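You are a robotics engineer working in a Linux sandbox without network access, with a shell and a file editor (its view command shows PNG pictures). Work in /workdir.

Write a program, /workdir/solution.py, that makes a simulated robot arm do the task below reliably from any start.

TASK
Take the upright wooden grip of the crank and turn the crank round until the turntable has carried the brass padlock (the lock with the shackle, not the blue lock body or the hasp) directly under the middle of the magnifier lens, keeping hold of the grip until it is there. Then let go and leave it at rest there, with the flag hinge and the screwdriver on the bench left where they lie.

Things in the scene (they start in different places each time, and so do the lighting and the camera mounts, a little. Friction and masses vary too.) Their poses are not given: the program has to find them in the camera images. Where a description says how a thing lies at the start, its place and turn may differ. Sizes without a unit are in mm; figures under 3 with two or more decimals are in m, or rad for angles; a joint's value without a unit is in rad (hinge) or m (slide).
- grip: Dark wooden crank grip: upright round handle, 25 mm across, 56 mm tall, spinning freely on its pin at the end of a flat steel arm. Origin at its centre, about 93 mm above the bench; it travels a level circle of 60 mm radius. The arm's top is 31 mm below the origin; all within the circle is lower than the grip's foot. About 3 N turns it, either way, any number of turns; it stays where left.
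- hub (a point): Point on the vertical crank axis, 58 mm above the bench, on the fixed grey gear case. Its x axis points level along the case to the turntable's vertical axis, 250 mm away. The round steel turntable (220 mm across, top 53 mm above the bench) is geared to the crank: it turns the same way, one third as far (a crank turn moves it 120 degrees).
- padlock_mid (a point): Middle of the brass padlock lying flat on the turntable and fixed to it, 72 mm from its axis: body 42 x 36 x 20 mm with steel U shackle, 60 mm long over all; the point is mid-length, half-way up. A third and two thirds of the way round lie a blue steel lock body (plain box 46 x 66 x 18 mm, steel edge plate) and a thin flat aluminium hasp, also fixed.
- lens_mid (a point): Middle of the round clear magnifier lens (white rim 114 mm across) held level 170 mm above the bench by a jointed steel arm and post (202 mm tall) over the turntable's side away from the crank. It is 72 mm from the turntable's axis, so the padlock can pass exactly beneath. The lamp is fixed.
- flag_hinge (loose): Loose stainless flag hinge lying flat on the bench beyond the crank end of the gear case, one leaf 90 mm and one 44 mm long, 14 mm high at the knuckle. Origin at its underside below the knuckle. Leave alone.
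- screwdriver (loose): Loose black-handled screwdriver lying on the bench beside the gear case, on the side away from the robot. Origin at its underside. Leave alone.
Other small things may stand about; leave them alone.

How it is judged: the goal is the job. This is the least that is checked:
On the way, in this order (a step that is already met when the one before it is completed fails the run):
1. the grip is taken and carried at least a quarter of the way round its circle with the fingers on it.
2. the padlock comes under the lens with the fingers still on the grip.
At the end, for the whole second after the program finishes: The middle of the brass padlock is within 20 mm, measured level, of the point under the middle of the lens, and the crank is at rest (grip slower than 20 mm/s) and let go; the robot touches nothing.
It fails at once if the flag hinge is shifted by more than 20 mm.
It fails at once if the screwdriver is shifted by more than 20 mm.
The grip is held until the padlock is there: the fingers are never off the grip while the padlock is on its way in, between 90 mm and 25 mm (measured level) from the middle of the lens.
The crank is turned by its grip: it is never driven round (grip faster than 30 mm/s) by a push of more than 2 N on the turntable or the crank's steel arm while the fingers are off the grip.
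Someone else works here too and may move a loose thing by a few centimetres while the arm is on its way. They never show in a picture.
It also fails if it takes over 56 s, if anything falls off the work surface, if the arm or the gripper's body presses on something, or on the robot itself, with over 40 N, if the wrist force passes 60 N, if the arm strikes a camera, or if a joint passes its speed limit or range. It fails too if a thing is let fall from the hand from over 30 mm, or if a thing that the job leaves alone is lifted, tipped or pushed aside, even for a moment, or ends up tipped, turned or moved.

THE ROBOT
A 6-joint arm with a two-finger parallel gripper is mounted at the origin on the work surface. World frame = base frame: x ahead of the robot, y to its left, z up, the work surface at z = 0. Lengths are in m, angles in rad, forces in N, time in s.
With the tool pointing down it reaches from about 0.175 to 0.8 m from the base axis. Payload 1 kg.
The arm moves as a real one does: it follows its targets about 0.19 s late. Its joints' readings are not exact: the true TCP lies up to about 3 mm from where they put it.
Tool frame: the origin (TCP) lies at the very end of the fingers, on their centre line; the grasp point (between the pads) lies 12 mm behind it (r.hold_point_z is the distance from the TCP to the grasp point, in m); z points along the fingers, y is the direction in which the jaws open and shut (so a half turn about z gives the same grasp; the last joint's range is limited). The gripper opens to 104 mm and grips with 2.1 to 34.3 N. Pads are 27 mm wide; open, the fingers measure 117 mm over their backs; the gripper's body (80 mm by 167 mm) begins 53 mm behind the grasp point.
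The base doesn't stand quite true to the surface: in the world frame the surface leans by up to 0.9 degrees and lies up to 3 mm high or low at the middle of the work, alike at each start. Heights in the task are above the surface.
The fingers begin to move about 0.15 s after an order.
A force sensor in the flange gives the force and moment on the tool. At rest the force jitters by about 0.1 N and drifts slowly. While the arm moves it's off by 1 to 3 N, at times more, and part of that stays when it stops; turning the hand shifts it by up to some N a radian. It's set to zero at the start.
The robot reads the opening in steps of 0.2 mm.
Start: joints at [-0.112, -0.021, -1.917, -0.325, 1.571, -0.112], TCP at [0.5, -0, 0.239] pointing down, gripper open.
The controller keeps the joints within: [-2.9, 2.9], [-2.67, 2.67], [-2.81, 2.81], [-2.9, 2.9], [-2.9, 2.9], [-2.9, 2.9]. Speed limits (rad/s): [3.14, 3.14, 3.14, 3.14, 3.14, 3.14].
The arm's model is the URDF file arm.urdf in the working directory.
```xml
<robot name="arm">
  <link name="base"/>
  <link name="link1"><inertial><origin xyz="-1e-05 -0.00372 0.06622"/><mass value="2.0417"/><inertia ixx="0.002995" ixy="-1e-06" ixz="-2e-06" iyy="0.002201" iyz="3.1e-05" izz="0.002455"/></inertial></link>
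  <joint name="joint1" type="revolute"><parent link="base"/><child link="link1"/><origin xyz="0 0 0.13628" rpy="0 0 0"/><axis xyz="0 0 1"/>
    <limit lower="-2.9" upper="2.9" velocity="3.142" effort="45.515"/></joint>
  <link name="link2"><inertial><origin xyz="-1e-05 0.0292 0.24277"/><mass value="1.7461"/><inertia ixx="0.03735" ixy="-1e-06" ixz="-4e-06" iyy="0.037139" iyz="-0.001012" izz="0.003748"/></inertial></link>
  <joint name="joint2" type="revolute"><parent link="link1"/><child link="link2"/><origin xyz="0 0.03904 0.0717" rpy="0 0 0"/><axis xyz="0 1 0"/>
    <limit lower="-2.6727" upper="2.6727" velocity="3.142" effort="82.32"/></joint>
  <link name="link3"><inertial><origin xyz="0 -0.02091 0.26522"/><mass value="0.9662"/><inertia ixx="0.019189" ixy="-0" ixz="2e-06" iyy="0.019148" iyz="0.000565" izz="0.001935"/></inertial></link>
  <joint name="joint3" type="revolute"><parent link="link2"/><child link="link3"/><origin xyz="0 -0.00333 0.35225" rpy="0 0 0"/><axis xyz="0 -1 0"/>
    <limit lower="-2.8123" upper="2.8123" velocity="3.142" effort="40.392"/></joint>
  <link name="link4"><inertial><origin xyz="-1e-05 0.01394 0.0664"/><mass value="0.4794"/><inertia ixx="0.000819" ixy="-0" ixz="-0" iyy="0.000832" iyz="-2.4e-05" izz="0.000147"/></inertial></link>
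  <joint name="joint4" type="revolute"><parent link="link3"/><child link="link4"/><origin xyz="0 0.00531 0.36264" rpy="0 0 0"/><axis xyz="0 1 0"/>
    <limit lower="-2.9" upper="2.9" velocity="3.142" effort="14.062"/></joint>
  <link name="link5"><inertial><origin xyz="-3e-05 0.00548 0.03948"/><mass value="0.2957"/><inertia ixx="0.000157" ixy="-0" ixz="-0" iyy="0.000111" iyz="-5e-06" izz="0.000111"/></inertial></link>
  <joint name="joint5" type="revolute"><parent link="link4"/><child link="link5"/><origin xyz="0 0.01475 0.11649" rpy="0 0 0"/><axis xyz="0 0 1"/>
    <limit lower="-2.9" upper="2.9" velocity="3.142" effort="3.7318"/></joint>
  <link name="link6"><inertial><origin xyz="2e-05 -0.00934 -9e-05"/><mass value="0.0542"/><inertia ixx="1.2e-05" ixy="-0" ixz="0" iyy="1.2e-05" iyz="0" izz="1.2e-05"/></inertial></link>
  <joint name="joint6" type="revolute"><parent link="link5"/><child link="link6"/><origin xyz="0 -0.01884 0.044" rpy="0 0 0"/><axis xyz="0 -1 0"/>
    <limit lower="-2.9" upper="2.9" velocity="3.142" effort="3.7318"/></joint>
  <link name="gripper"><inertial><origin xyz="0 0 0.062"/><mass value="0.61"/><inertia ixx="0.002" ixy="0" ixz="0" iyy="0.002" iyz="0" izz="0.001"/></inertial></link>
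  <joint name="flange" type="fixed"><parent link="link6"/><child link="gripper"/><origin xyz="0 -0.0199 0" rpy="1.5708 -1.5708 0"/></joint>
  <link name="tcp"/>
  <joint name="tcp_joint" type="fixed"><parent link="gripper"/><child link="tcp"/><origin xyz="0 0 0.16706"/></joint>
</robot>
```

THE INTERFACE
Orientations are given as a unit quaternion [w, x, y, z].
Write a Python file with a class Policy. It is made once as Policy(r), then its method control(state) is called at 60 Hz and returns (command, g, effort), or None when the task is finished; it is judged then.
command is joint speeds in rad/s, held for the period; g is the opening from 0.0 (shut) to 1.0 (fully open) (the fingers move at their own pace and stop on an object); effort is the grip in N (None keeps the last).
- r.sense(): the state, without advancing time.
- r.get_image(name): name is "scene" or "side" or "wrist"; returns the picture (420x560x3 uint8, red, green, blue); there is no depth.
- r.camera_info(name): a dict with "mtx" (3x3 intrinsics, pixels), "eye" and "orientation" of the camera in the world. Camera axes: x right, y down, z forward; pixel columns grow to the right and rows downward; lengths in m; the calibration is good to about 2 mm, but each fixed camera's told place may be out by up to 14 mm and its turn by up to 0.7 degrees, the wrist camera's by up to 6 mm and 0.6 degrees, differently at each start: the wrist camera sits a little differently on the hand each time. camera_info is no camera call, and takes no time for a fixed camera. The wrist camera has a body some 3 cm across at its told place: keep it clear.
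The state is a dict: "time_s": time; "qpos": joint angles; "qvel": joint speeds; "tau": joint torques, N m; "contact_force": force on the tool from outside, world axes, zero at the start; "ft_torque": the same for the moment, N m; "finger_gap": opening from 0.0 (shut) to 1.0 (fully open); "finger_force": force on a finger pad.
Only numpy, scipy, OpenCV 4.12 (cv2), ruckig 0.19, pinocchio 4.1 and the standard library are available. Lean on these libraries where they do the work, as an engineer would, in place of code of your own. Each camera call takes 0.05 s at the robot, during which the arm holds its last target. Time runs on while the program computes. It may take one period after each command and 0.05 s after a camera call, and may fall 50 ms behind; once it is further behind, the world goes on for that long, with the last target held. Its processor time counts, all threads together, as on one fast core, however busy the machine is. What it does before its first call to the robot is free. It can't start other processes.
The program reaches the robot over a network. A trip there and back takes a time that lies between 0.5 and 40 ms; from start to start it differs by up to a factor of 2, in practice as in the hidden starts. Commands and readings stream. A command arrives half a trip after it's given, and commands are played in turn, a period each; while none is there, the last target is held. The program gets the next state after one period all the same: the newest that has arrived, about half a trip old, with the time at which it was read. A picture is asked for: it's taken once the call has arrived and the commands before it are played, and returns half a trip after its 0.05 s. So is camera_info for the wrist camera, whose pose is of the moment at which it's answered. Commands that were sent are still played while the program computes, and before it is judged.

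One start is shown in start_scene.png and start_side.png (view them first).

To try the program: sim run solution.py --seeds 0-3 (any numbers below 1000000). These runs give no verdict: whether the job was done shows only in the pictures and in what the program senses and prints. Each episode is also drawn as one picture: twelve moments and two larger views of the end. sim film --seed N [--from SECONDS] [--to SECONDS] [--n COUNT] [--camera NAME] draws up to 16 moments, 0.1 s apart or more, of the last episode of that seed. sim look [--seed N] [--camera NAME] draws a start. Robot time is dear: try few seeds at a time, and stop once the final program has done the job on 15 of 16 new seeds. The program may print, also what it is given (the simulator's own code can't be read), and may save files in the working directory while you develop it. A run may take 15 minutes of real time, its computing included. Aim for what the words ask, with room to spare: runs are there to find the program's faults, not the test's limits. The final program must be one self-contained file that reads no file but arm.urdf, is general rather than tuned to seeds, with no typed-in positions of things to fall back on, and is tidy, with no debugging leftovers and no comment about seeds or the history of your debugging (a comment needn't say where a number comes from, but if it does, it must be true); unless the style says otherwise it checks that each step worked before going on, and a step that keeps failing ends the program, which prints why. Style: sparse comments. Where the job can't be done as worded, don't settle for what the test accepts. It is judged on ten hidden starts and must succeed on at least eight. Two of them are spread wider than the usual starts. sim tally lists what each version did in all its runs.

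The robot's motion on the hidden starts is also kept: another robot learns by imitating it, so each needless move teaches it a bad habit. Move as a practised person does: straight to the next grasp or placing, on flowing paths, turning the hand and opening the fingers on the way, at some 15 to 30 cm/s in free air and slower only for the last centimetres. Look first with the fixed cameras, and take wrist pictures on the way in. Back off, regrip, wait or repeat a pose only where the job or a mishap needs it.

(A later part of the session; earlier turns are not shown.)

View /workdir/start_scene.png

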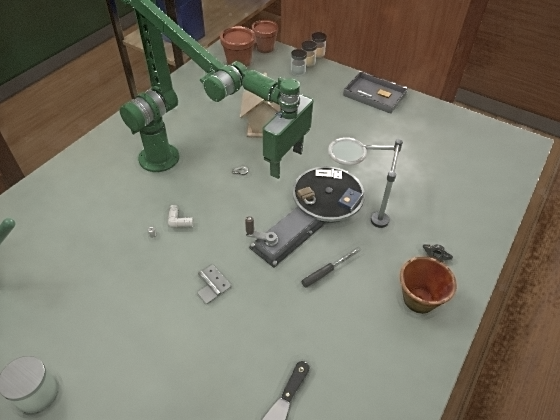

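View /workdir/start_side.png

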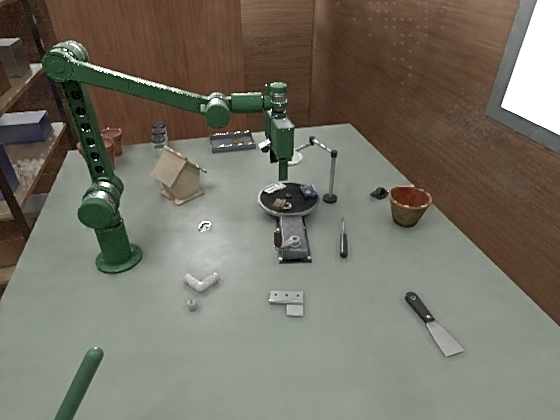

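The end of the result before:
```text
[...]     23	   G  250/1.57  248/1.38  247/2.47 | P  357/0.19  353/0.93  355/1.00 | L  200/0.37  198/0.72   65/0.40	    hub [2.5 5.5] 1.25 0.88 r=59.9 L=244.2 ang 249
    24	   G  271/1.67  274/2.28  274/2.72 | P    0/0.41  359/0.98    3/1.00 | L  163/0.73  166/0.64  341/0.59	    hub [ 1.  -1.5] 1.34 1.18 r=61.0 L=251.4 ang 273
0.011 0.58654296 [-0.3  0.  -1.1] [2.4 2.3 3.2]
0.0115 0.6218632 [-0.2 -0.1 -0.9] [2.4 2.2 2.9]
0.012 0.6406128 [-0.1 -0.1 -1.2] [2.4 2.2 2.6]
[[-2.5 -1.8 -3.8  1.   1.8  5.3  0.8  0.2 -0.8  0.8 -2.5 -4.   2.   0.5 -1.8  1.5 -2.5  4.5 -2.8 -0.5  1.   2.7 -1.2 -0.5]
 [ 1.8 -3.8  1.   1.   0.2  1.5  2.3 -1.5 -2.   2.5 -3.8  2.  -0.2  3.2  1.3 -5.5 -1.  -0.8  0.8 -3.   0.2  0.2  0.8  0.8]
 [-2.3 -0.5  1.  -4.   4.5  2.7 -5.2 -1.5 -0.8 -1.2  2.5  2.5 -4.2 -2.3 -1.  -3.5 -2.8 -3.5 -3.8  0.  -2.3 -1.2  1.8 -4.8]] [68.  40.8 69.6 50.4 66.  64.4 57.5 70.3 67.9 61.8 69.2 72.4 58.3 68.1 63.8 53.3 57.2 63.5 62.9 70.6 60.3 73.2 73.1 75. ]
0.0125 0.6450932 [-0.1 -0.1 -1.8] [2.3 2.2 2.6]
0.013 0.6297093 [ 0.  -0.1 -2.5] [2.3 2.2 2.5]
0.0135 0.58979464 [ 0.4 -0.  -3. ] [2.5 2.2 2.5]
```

```bash
cd /workdir; python3 - <<'E'
v=open('dev/vis.py').read()
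body=v[v.index('def wrap'):]
head='''"""Turn the crank by its grip until the padlock lies under the magnifier lens."""
import cv2
import numpy as np
import pinocchio as pin
import ruckig

cv2.setNumThreads(1)

# Sizes and heights above the bench, m.
TABLE_Z, MAT_R = 0.053, 0.103
CASE_LENGTH, CASE_Z, CASE_HALF, PLATE_Z, PLATE_HALF = 0.250, 0.038, 0.037, 0.006, 0.049
BOSS_Z, BOSS_R, SHAFT_R = 0.066, 0.016, 0.0063
CRANK_R, GRIP_Z, GRIP_TOP, GRIP_R, CAP_R = 0.060, 0.093, 0.121, 0.0125, 0.0054
ORBIT_R, LENS_Z, RIM_R = 0.072, 0.170, 0.052
BODY_OFFSET = 0.012  # the brass body lies this far clockwise of the padlock's middle
GEAR = 3.0
MAX_GAP, PAD_END_HALF, PAD_END_Z = 0.104, 0.012, -0.001

DT = 1 / 60
ARM_LAG = 0.11  # the part of the arm's lateness that would shrink a circle
EXPOSURE = 0.05
GRASP_Z, HOVER_Z, LOOK_Z = 0.086, 0.145, 0.235
READY_GAP = 0.060
EFFORT = 22.0
YIELD = 0.0006  # m/s per N
FORCE_LIMIT = 28.0
TOLERANCE = 0.008
ATTEMPTS = 3

DOWN = np.diag([1.0, -1.0, -1.0])
UP = np.array([0.0, 0.0, 1.0])
BEARINGS = np.radians(np.arange(360.0))


class StepFailed(Exception):
    pass


'''
tail='''

def fit_pads(view):
    """Where the open pads appear to be, less where they are, for a view posed in the tool frame."""
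    edges, normals = [], []
    for side in (1, -1):
        y = side * MAX_GAP / 2
        for points, normal in (
                (grid(np.linspace(-1, 1, 8) * (PAD_END_HALF - 0.002), [y], [PAD_END_Z]), [0, side, 0]),
                (grid([-PAD_END_HALF], [y], PAD_END_Z - np.linspace(0.003, 0.025, 8)), [1, side / 2, 0]),
                (grid([PAD_END_HALF], y + side * np.linspace(0.001, 0.004, 4), [PAD_END_Z]), [-1, 0, 0])):
            edges.append(points)
            normals.append(np.broadcast_to(normal, points.shape))
    edges, inward = np.vstack(edges), 0.001 * np.vstack(normals)
    return climb(lambda c: view.step(view.light, c + edges + inward, c + edges - inward, 1.0),
                 np.zeros(3), 0.0075, 0.0015, axes=3)


class Ramp:
    """A jerk-limited reference whose goal may change on the way."""

    def __init__(self, start, speed, acceleration, jerk):
        start = np.atleast_1d(start)
        n = len(start)
        self.planner = ruckig.Ruckig(n, DT)
        self.input, self.output = ruckig.InputParameter(n), ruckig.OutputParameter(n)
        self.input.current_position = self.input.target_position = list(start)
        self.input.max_velocity, self.input.max_acceleration = [speed] * n, [acceleration] * n
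        self.input.max_jerk = [jerk] * n
        self.input.synchronization = ruckig.Synchronization.Phase
        self.position, self.velocity, self.done = start, np.zeros(n), True

    def aim(self, goal):
        self.input.target_position = list(np.atleast_1d(goal))
        self.done = False

    def advance(self):
        self.done = self.planner.update(self.input, self.output) != ruckig.Result.Working
        self.output.pass_to_input(self.input)
        self.position, self.velocity = np.array(self.output.new_position), np.array(self.output.new_velocity)


class Policy:
    def __init__(self, r):
        self.r = r
        self.model = pin.buildModelFromUrdf("arm.urdf")
        self.data = self.model.createData()
        self.tcp = self.model.getFrameId("tcp")
        self.gap = MAX_GAP
        self.axes = {}
        self.lens_votes = np.zeros(len(BEARINGS))
        self.turned = 0.0
        self.steps = self.run()

    def control(self, state):
        self.state = state
        return next(self.steps, None)

    def run(self):
        self.target = np.array(self.state["qpos"])
        self.position = self.tool_pose(self.target).translation
        info = self.r.camera_info("wrist")
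        self.wrist_mtx = np.array(info["mtx"])
        self.mount = self.tool_pose(self.target).inverse() * camera_pose(info)
        for _ in range(ATTEMPTS):
            try:
                grip = self.survey()
                crank = yield from self.approach(grip)
                yield from self.grasp()
                yield from self.bring_padlock(crank)
                yield from self.let_go(HOVER_Z)
                print("done")
                return
            except StepFailed as failure:
                reason = failure
                print("step failed:", reason)
                yield from self.back_off()
        print(f"giving up after {ATTEMPTS} attempts: {reason}")

    # Arm

    def tool_pose(self, q):
        pin.framesForwardKinematics(self.model, self.data, np.asarray(q))
        return self.data.oMf[self.tcp].copy()

    def drive(self, position, velocity):
        """One period's command towards a reference, led by the arm's lag, with the tool pointing down."""
        self.position = position
        pose = self.tool_pose(self.target)
        error = np.r_[position + ARM_LAG * velocity - pose.translation, 0.1 * pin.log3(DOWN @ pose.rotation.T)]
        jacobian = pin.computeFrameJacobian(self.model, self.data, self.target, self.tcp, pin.LOCAL_WORLD_ALIGNED)
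        speeds = np.linalg.solve(jacobian.T @ jacobian + 1e-5 * np.eye(6), jacobian.T @ error) / DT
        speeds /= max(1.0, np.abs(speeds).max() / 2.0)
        self.target = self.target + speeds * DT
        return speeds, self.gap / MAX_GAP, EFFORT

    def hold(self, seconds):
        for _ in range(round(seconds / DT)):
            yield self.drive(self.position, np.zeros(3))

    def force(self):
        return np.array(self.state["contact_force"])

    def opening(self):
        return self.state["finger_gap"] * MAX_GAP

    def holding(self):
        return abs(self.opening() - 2 * GRIP_R) < 0.005 and self.state["finger_force"] > 0.3 * EFFORT

    # Looking

    def fixed_view(self, name):
        info = self.r.camera_info(name)
        return View(self.r.get_image(name), np.array(info["mtx"]), camera_pose(info))

    def wrist_view(self):
        """A wrist picture, posed at the moment it was taken; the pads in it correct the camera's place."""
        before = self.r.sense()
        image = self.r.get_image("wrist")
        after = self.r.sense()
        late = min(EXPOSURE / max(after["time_s"] - before["time_s"], 1e-3), 1.0)
        tool = self.tool_pose(late * np.array(before["qpos"]) + (1 - late) * np.array(after["qpos"]))
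        view = View(image, self.wrist_mtx, self.mount)
        shift, score = fit_pads(view)
        if score > 0.45 and self.opening() > MAX_GAP - 0.001:
            self.mount = pin.SE3(self.mount.rotation, self.mount.translation - shift)
        view.pose = tool * self.mount
        return view

    def register(self, views, guess):
        """Pair each view with the turntable's axis as it sees it, so that its mounting error drops out."""
        pairs = {}
        for name, view in views.items():
            fit = fit_turntable(view, guess)
            if name != "wrist":
                fit = self.axes[name] = max(fit, self.axes.get(name, fit), key=lambda f: f[1])
            if fit[1] > 0.4:
                pairs[name] = view, fit[0]
                if name != "wrist":
                    self.lens_votes += np.maximum(lens_scores(view, fit[0]), 0) ** 2
        return list(pairs.values())

    def look_at_turntable(self):
        return self.register({name: self.fixed_view(name) for name in ("scene", "side")}, self.axis)

    def survey(self):
        """Find the turntable, hub, grip and padlock; returns the grip's rough place."""
        views = {name: self.fixed_view(name) for name in ("scene", "side")}
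        views["wrist"] = self.wrist_view()
        pairs = self.register(views, find_turntable(views.values()))
        if not pairs:
            raise StepFailed("turntable not found")
        self.axis = np.mean([axis for _, axis in pairs], 0)
        self.case, score = peak(sum(case_scores(*pair) for pair in pairs))
        if score < 0.8:
            raise StepFailed("gear case not found")
        self.padlock, score = peak(sum(padlock_scores(*pair) for pair in pairs))
        if score < 0.3:
            raise StepFailed("padlock not found")
        to_hub = CASE_LENGTH * heading(self.case)
        crank, score = peak(sum(grip_scores(view, axis + to_hub) for view, axis in pairs))
        if score < 1.0:
            raise StepFailed("grip not found")
        self.hub = self.axis + to_hub
        return self.hub + CRANK_R * heading(crank)

    def sight_crank(self, grip):
        """The grip's place from a wrist picture, or None; also corrects the hub's."""
        view = self.wrist_view()
        seen, grip_score = fit_grip(view, grip)
        if grip_score < 0.65:
            return None
        hub, hub_score = fit_hub(view, self.hub)
        if hub_score < 0.8 or abs(np.linalg.norm(seen - hub) - CRANK_R) > 0.006:
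            hub = self.hub + seen - grip
        self.hub = hub
        return seen

    def lens_bearing(self):
        far_side = np.cos(BEARINGS - self.case) < 0
        return peak(np.where(far_side, self.lens_votes, np.median(self.lens_votes[far_side])))

    # Steps

    def approach(self, grip):
        """Sweep over to the grip and down round it; returns the crank's angle."""
        level, height = Ramp(self.position[:2], 0.26, 0.7, 4.0), Ramp(self.position[2], 0.15, 0.5, 3.0)
        level.aim(grip[:2])
        looks = [0.205, 0.16]
        descending = sighted = False
        while not (descending and level.done and height.done):
            # Stay above the lamp until the hand is near the crank.
            if not descending and np.linalg.norm(level.position - grip[:2]) < 0.11:
                height.aim(GRASP_Z)
                descending = True
            if looks and height.position[0] < looks[0]:
                looks.pop(0)
                seen = self.sight_crank(grip)
                if seen is not None:
                    grip, sighted = seen, True
                    level.aim(grip[:2])
                if not looks and sighted:
                    self.gap = READY_GAP
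                elif not looks:
                    height.aim(HOVER_Z)
            if np.linalg.norm(self.force()) > 15:
                raise StepFailed("the hand met something on the way to the grip")
            level.advance()
            height.advance()
            yield self.drive(np.r_[level.position, height.position], np.r_[level.velocity, height.velocity])
        if not sighted:
            raise StepFailed("grip not seen by the wrist camera")
        return np.arctan2(*(grip - self.hub)[1::-1])

    def grasp(self):
        self.gap = 0.0
        yield from self.hold(0.1)
        self.look_at_turntable()  # the hand no longer hides the lens
        for _ in range(round(1.2 / DT)):
            if self.holding():
                return
            yield from self.hold(DT)
        raise StepFailed(f"fingers did not close on the grip (opening {1000 * self.opening():.0f} mm)")

    def bring_padlock(self, crank):
        lens, score = self.lens_bearing()
        if score < 0.15:
            raise StepFailed("lens not found")
        miss = wrap(lens - self.padlock)
        if self.turned + GEAR * abs(miss) < np.pi:  # too near for the required quarter turn
            miss -= np.copysign(2 * np.pi, miss)
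        for _ in range(ATTEMPTS):
            yield from self.turn(crank, GEAR * miss)
            crank += GEAR * miss
            self.padlock += miss
            yield from self.hold(0.15)
            seen, score = peak(sum(padlock_scores(*pair) ** 2 for pair in self.look_at_turntable()))
            if score > 0.3:
                self.padlock = seen
            miss = wrap(self.lens_bearing()[0] - self.padlock)
            print(f"padlock {1000 * ORBIT_R * abs(miss):.0f} mm from the lens's middle",
                  "as seen" if score > 0.3 else "by the crank's turn (hidden from the cameras)")
            if ORBIT_R * abs(miss) < TOLERANCE:
                return
        raise StepFailed("padlock does not come under the lens")

    def turn(self, start, sweep):
        """Carry the grip round; the circle's centre yields to radial and vertical force."""
        centre = self.position - CRANK_R * heading(start)
        angle = Ramp(start, 2.6, 5.0, 25.0)
        angle.aim(start + sweep)
        force = np.zeros(3)
        while not angle.done:
            angle.advance()
            a = angle.position[0]
            force += 0.3 * (self.force() - force)
            if np.linalg.norm(force) > FORCE_LIMIT:
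                raise StepFailed("the crank resists")
            if self.opening() < 2 * GRIP_R - 0.008:
                raise StepFailed("the grip slipped out")
            radial = heading(a - 0.1 * angle.velocity[0])  # where the arm is, behind its reference
            centre = centre + YIELD * DT * (force @ radial * radial + force[2] * UP)
            self.turned += abs(angle.velocity[0]) * DT
            yield self.drive(centre + CRANK_R * heading(a), CRANK_R * angle.velocity[0] * heading(a + np.pi / 2))

    def let_go(self, z, gap=READY_GAP):
        self.gap = gap
        for _ in range(round(1.0 / DT)):
            if self.opening() > 2 * GRIP_R + 0.008:
                break
            yield from self.hold(DT)
        else:
            raise StepFailed("fingers did not open")
        height = Ramp(self.position[2], 0.2, 0.8, 5.0)
        height.aim(z)
        while not height.done:
            height.advance()
            yield self.drive(np.r_[self.position[:2], height.position], height.velocity[0] * UP)
        yield from self.hold(0.1)

    def back_off(self):
        try:
            yield from self.let_go(LOOK_Z, MAX_GAP)
        except StepFailed as failure:
            print("could not back off:", failure)
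'''
open('solution.py','w').write(head+body+tail)
E
cat > dev/hook.py <<'E'

import pickle,time
_P=Policy
class Policy(_P):
    def __init__(s,r):
        super().__init__(r); s.log=[]; s.ims=[]; s.ph=''; s.sights=[]
        class R:
            def get_image(_,n):
                im=r.get_image(n); s.ims.append((n,im,r.sense(),r.camera_info(n) if n!='wrist' else None)); return im
            def __getattr__(_,k): return getattr(r,k)
        s.r=R()
    def sight_crank(s,g):
        h=s.hub.copy();o=super().sight_crank(g)
        print('sight t=%.2f'%s.state['time_s'],None if o is None else ((o-g)[:2]*1000).round(1),((s.hub-h)[:2]*1000).round(1),None if o is None else 'r=%.1f'%(1000*np.linalg.norm(o-s.hub)),'hub',s.hub[:2].round(3),'mount',(s.mount.translation*1000).round(1)); return o
    def turn(s,a,b):
        s.ph='turn';n=len(s.log);c0=s.position-CRANK_R*heading(a)
        yield from super().turn(a,b)
        F=np.array([l[0]['contact_force'] for l in s.log[n:]]);G=np.array([l[0]['finger_gap'] for l in s.log[n:]])*104
        print('turn %.0f t=%.1f..%.1f Fmax %.1f Fmean %.1f gap %.1f..%.1f'%(np.degrees(b),s.log[n][0]['time_s'],s.state['time_s'],np.linalg.norm(F,axis=1).max(),np.linalg.norm(F,axis=1).mean(),G.min(),G.max()),'dc',((s.position-CRANK_R*heading(a+b)-c0)*1000).round(1),'lens %.0f/%.2f'%(np.degrees(s.lens_bearing()[0]-s.case)%360,s.lens_bearing()[1]))
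        s.ph=''
    def control(s,st):
        o=super().control(st)
        s.log.append((st,s.position.copy(),s.tool_pose(st['qpos']).translation.copy(),s.ph))
        if o is None:
            pickle.dump((s.log,s.ims),open('dev/log_%.0f_%.0f.pk'%tuple(s.axis[:2]*1000),'wb'));print('log_%.0f_%.0f'%tuple(s.axis[:2]*1000))
        return o
E
cat solution.py dev/hook.py > dev/dbg.py; sim run dev/dbg.py --seeds 0-1
```

```text
seed 0: ran (9.43 s, 0.06 s of it while the program computed)
  peaks (forces smoothed over 0.04 s; joint_speed as a share of its limit): {'wrist_N': 23.02, 'joint_speed': 0.25}
  printed:
    sight t=1.12 [ 6.5 -3.5] [ 8.  -3.5] r=58.7 hub [ 0.574 -0.087] mount [  75.5   22.2 -144.9]
    sight t=1.48 [ 0.  -0.5] [-1. -0.] r=59.8 hub [ 0.573 -0.087] mount [  75.5   22.2 -144.9]
    turn 514 t=2.6..6.8 Fmax 24.5 Fmean 6.1 gap 24.0..24.0 dc [ 1.2  0.4 -0.2] lens 192/1.06
    padlock 0 mm from the lens's middle by the crank's turn (hidden from the cameras)
    done
    log_573_166
seed 1: ran (8.77 s, 0.06 s of it while the program computed)
  peaks (forces smoothed over 0.04 s; joint_speed as a share of its limit): {'wrist_N': 25.98, 'joint_speed': 0.17}
  printed:
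    sight t=0.69 [2.  3.5] [1.5 2.5] r=58.9 hub [0.582 0.015] mount [  74.8   28.2 -146. ]
    sight t=1.06 [-0.5  1. ] [-1.   0.5] r=58.2 hub [0.581 0.015] mount [  74.8   27.8 -146. ]
    turn -477 t=2.2..6.1 Fmax 28.5 Fmean 7.5 gap 24.0..24.0 dc [-0.3  1.7  1.7] lens 178/1.48
    padlock 1 mm from the lens's middle as seen
    done
    log_460_231
seed 0 drawn, picture: /workdir/pics/film_29_0.png
seed 1 drawn, picture: /workdir/pics/film_29_1.png
2 run
```

View /workdir/pics/film_29_0.png

```bash
cd /workdir; cat > dev/pl.py <<'E'
import pickle,sys,numpy as np,cv2
np.set_printoptions(precision=1,suppress=True,linewidth=200)
rows=[]
for f in sys.argv[1:]:
    log,ims=pickle.load(open(f'dev/{f}.pk','rb'))
    t=np.array([l[0]['time_s'] for l in log]);F=np.array([l[0]['contact_force'] for l in log]);P=np.array([l[1] for l in log]);M=np.array([l[2] for l in log])
    im=np.full((400,1500,3),255,np.uint8)
    def pl(y,c): cv2.polylines(im,[np.c_[t*150,200-y*7].astype(np.int32)],False,c,1,cv2.LINE_AA)
    for k in range(-20,21,10): pl(t*0+k,(200,200,200))
    for k,c in enumerate([(0,0,255),(0,160,0),(255,0,0)]): pl(F[:,k],c)
    pl(np.array([l[0]['finger_force'] for l in log]),(0,200,200))
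    pl(np.linalg.norm(np.gradient(M,t,axis=0),axis=1)*100,(0,0,0))
    rows.append(im)
cv2.imwrite('dev/z.png',np.vstack(rows))
E
python3 dev/pl.py log_573_166 log_460_231
```

View /workdir/dev/z.png

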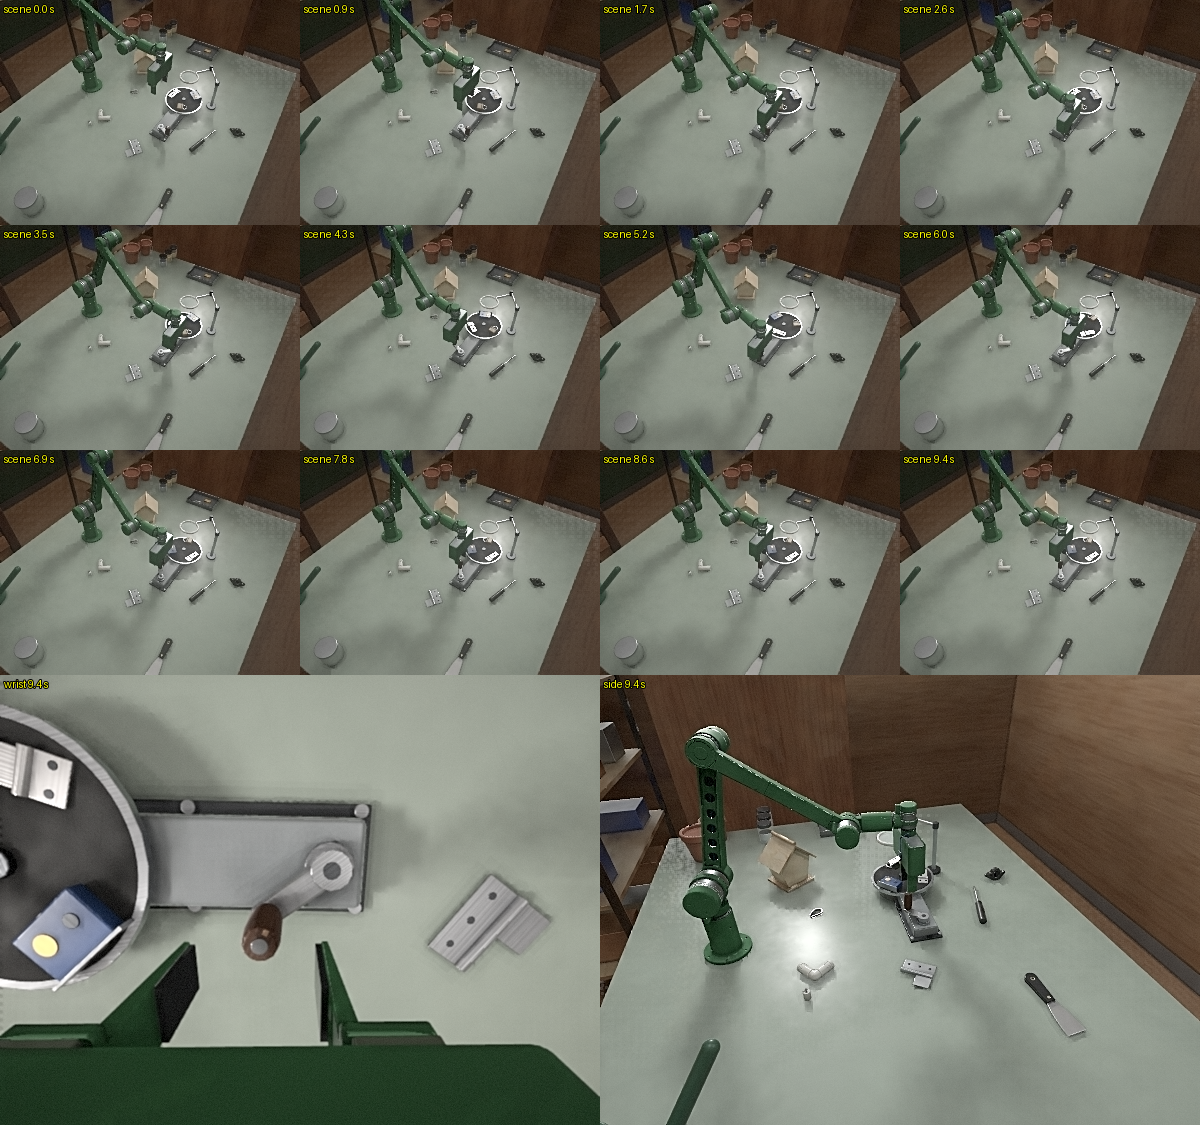

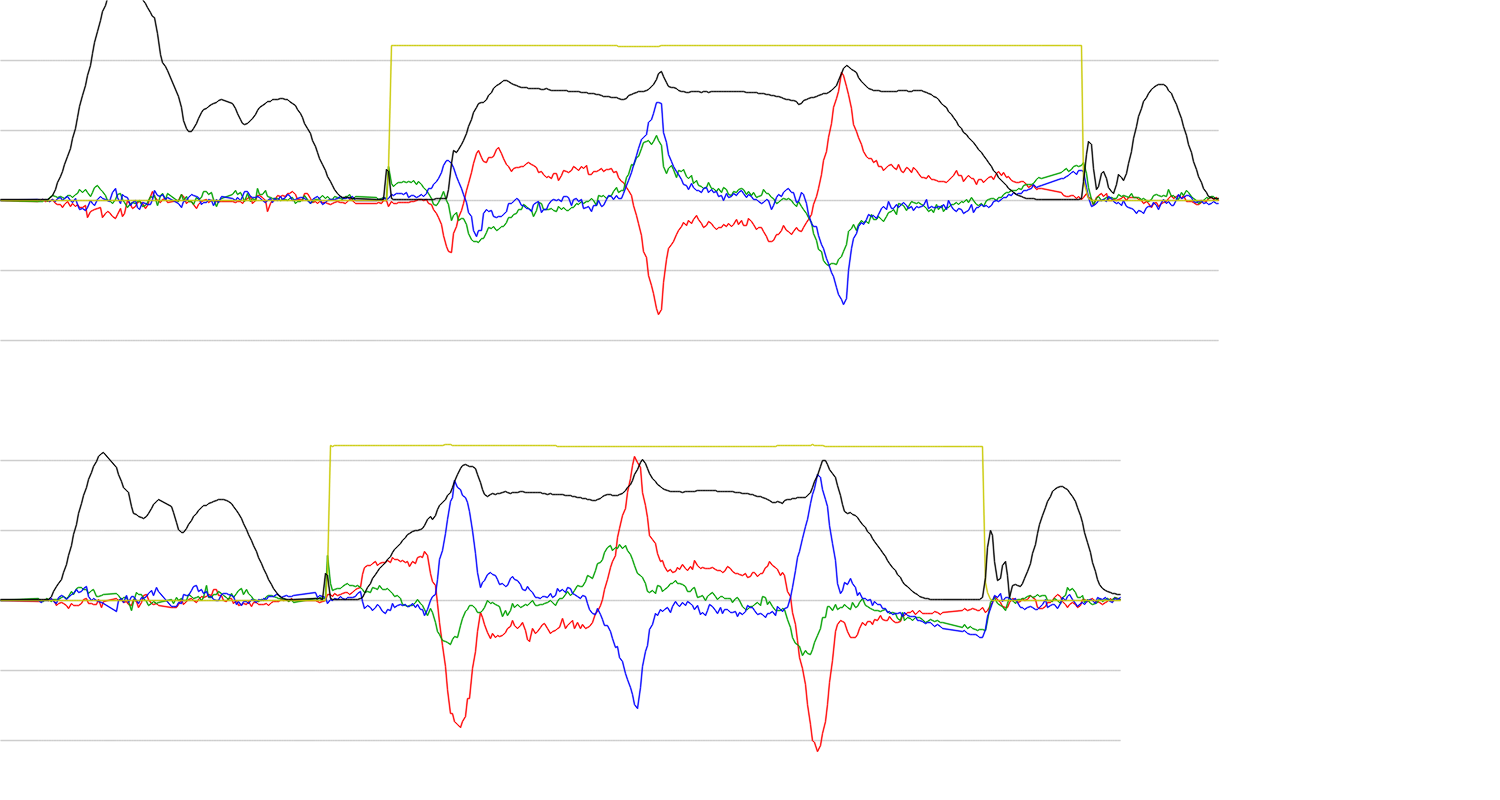

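```bash
cd /workdir; cat > dev/a2.py <<'E'
import pickle,cv2,numpy as np
from scipy import signal
log,pics=pickle.load(open('dev/sysid.pk','rb'))
t=np.array([l[0]['time_s'] for l in log]);q=np.array([l[0]['qpos'] for l in log]);qc=np.array([l[1] for l in log]);tau=np.array([l[0]['tau'] for l in log]);qv=np.array([l[0]['qvel'] for l in log])
T=np.arange(0,t[-1],.002);rows=[]
for j in (0,1,2,3,5):
    u=np.interp(T,t,qc[:,j])-qc[0,j];y=np.interp(t-.09,T,signal.lsim(([1],[.002,.115,1]),u,T)[1])
    im=np.full((260,1500,3),255,np.uint8)
    def pl(y,c): cv2.polylines(im,[np.c_[t*220,130-y].astype(np.int32)],False,c,1,cv2.LINE_AA)
    for k in(-100,-50,0,50,100):pl(t*0+k,(210,210,210))
    pl((q[:,j]-qc[0,j]-y)*10000,(0,0,255));pl(np.gradient(y,t)*200,(255,0,0));pl(qv[:,j]*200,(0,0,0));pl((tau[:,j]-tau[0,j])*30,(0,160,0));rows.append(im)
cv2.imwrite('dev/z.png',np.vstack(rows))
o=[]
for f in('log_573_166','log_460_231'):
    log,ims=pickle.load(open(f'dev/{f}.pk','rb'))
    o.append(np.hstack([cv2.resize(ims[k][1][90:260,220:420,::-1],None,fx=4,fy=4,interpolation=cv2.INTER_CUBIC) for k in(-2,-1)]))
cv2.imwrite('dev/o.png',np.vstack(o))
E
python3 dev/a2.py
```

View /workdir/dev/z.png

View /workdir/dev/o.png

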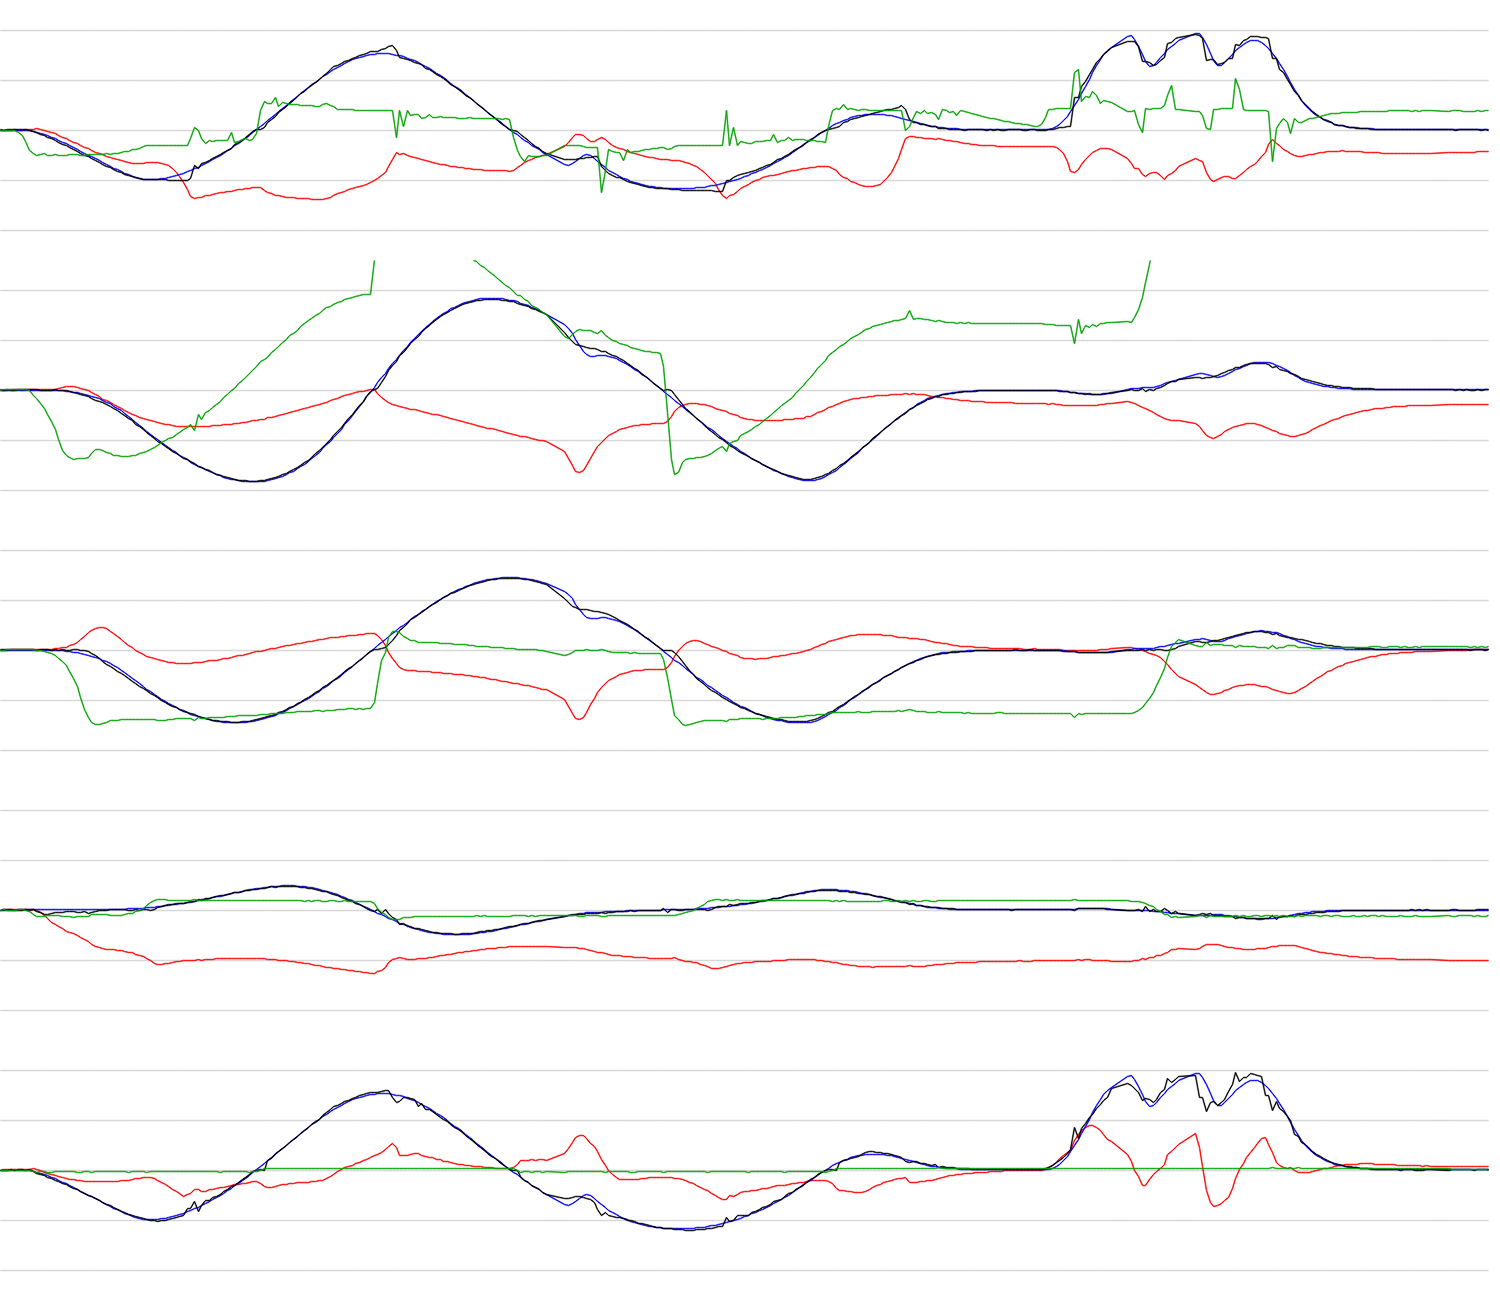

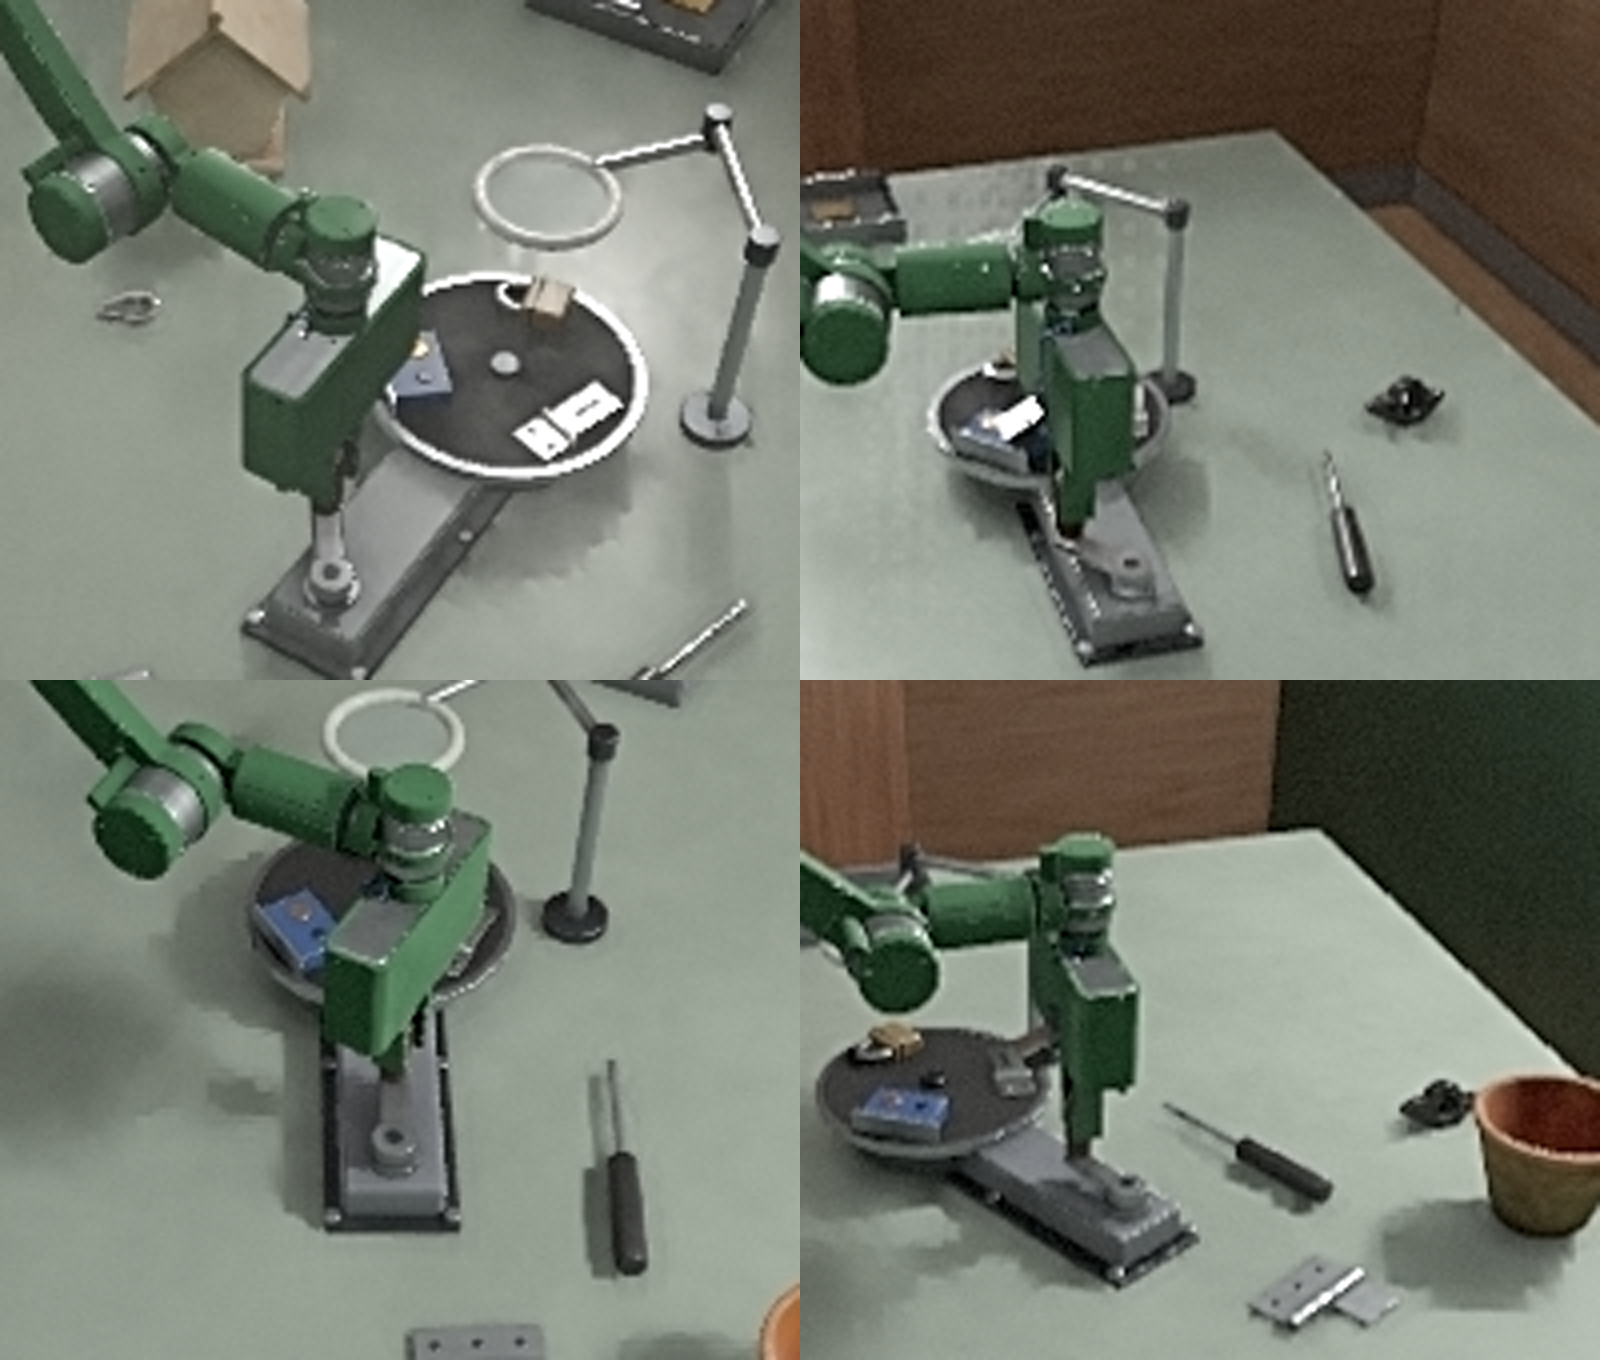

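```bash
cd /workdir; cat > dev/a3.py <<'E'
import pickle,cv2,numpy as np,sys
np.set_printoptions(precision=1,suppress=True,linewidth=200)
rows=[]
for f in sys.argv[1:]:
    log,ims=pickle.load(open(f'dev/{f}.pk','rb'));log=[l for l in log if l[3]=='turn']
    t=np.array([l[0]['time_s'] for l in log]);F=np.array([l[0]['contact_force'] for l in log]);P=np.array([l[1] for l in log]);M=np.array([l[2] for l in log]);t-=t[0]
    s=np.linalg.lstsq(np.c_[2*M[:,:2],np.ones(len(M))],(M[:,:2]**2).sum(1),rcond=None)[0];c=s[:2];r=np.linalg.norm(M[:,:2]-c,axis=1);u=(M[:,:2]-c)/r[:,None];a=np.arctan2(u[:,1],u[:,0])
    print(f,c*1000,r.mean()*1000)
    im=np.full((450,1500,3),255,np.uint8)
    def pl(y,c): cv2.polylines(im,[np.c_[t*320,225-y*10].astype(np.int32)],False,c,1,cv2.LINE_AA)
    for k in range(-20,21,10): pl(t*0+k,(200,200,200))
    pl((F[:,:2]*u).sum(1),(0,0,255));pl(u[:,0]*F[:,1]-u[:,1]*F[:,0],(0,160,0));pl(F[:,2],(255,0,0));pl((r-.06)*5000,(255,0,255));pl((M[:,2]-M[0,2])*5000,(200,200,0));pl((np.linalg.norm(P[:,:2]-c,axis=1)-.06)*5000,(0,160,255));pl(np.degrees(a)/9,(0,0,0))
    rows.append(im)
cv2.imwrite('dev/z.png',np.vstack(rows))
E
python3 dev/a3.py log_573_166 log_460_231
python3 - <<'E'
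import pickle,numpy as np
log,pics=pickle.load(open('/workdir/dev/sysid.pk','rb'))
import pinocchio as pin
m=pin.buildModelFromUrdf('/workdir/arm.urdf');d=m.createData()
def fk(q): pin.framesForwardKinematics(m,d,q);return d.oMf[m.getFrameId('tcp')].translation.copy()
A=np.array([fk(l[0]['qpos']) for l in log[:270]]);B=np.array([fk(l[1]) for l in log[:270]])
c=B[0,:2]-[.06,0]
for k in range(0,270,8): print(k,*np.round([np.degrees(np.arctan2(*(A[k,:2]-c)[::-1])),np.degrees(np.arctan2(*(B[k,:2]-c)[::-1])),1000*np.linalg.norm(A[k,:2]-c),1000*np.linalg.norm(B[k,:2]-c),1000*(A[k,2]-B[k,2])],1))
E
```

View /workdir/dev/z.png

```text
log_573_166 [573.5 -88.1] 59.99165123287469
log_460_231 [583.5  16.1] 59.94415608863483
0 0.0 0.0 60.0 60.0 0.0
8 0.0 -2.9 60.0 60.0 0.0
16 -1.9 -10.8 60.4 59.9 0.3
24 -8.2 -23.9 61.1 59.7 1.4
32 -19.0 -41.9 61.0 59.3 2.2
40 -34.3 -61.3 60.2 58.9 2.0
48 -52.6 -80.8 59.9 58.7 2.0
56 -71.8 -100.3 61.1 58.6 2.2
64 -90.0 -119.8 61.0 58.7 2.3
72 -108.2 -139.3 60.4 59.0 2.4
80 -126.3 -158.6 60.0 59.4 2.3
88 -144.7 -177.9 58.8 59.8 2.2
96 -164.3 163.1 57.1 60.3 1.9
104 175.5 144.1 56.4 60.8 1.8
112 155.2 125.3 57.6 61.1 0.6
120 136.1 106.6 57.7 61.4 0.8
128 117.1 87.9 57.6 61.5 1.1
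136 98.0 69.2 57.6 61.3 1.2
144 79.1 50.5 58.1 61.1 1.3
152 52.0 31.7 58.2 60.7 1.2
160 38.1 12.7 59.3 60.2 1.4
168 20.7 -6.4 59.0 59.7 1.5
176 1.8 -25.7 58.8 59.3 1.5
184 -17.2 -45.0 59.8 58.9 2.0
192 -37.0 -64.5 60.3 58.6 2.0
200 -55.7 -84.1 60.0 58.5 2.0
208 -74.4 -103.7 60.1 58.6 2.2
216 -92.9 -121.5 59.8 58.8 2.3
224 -110.3 -134.1 59.5 59.2 2.3
232 -124.1 -141.5 60.1 59.4 2.2
240 -134.6 -143.7 59.2 59.5 1.9
248 -140.1 -143.7 59.1 59.5 1.6
256 -142.0 -143.7 59.0 59.5 1.5
264 -142.2 -143.7 59.3 59.5 1.4
```

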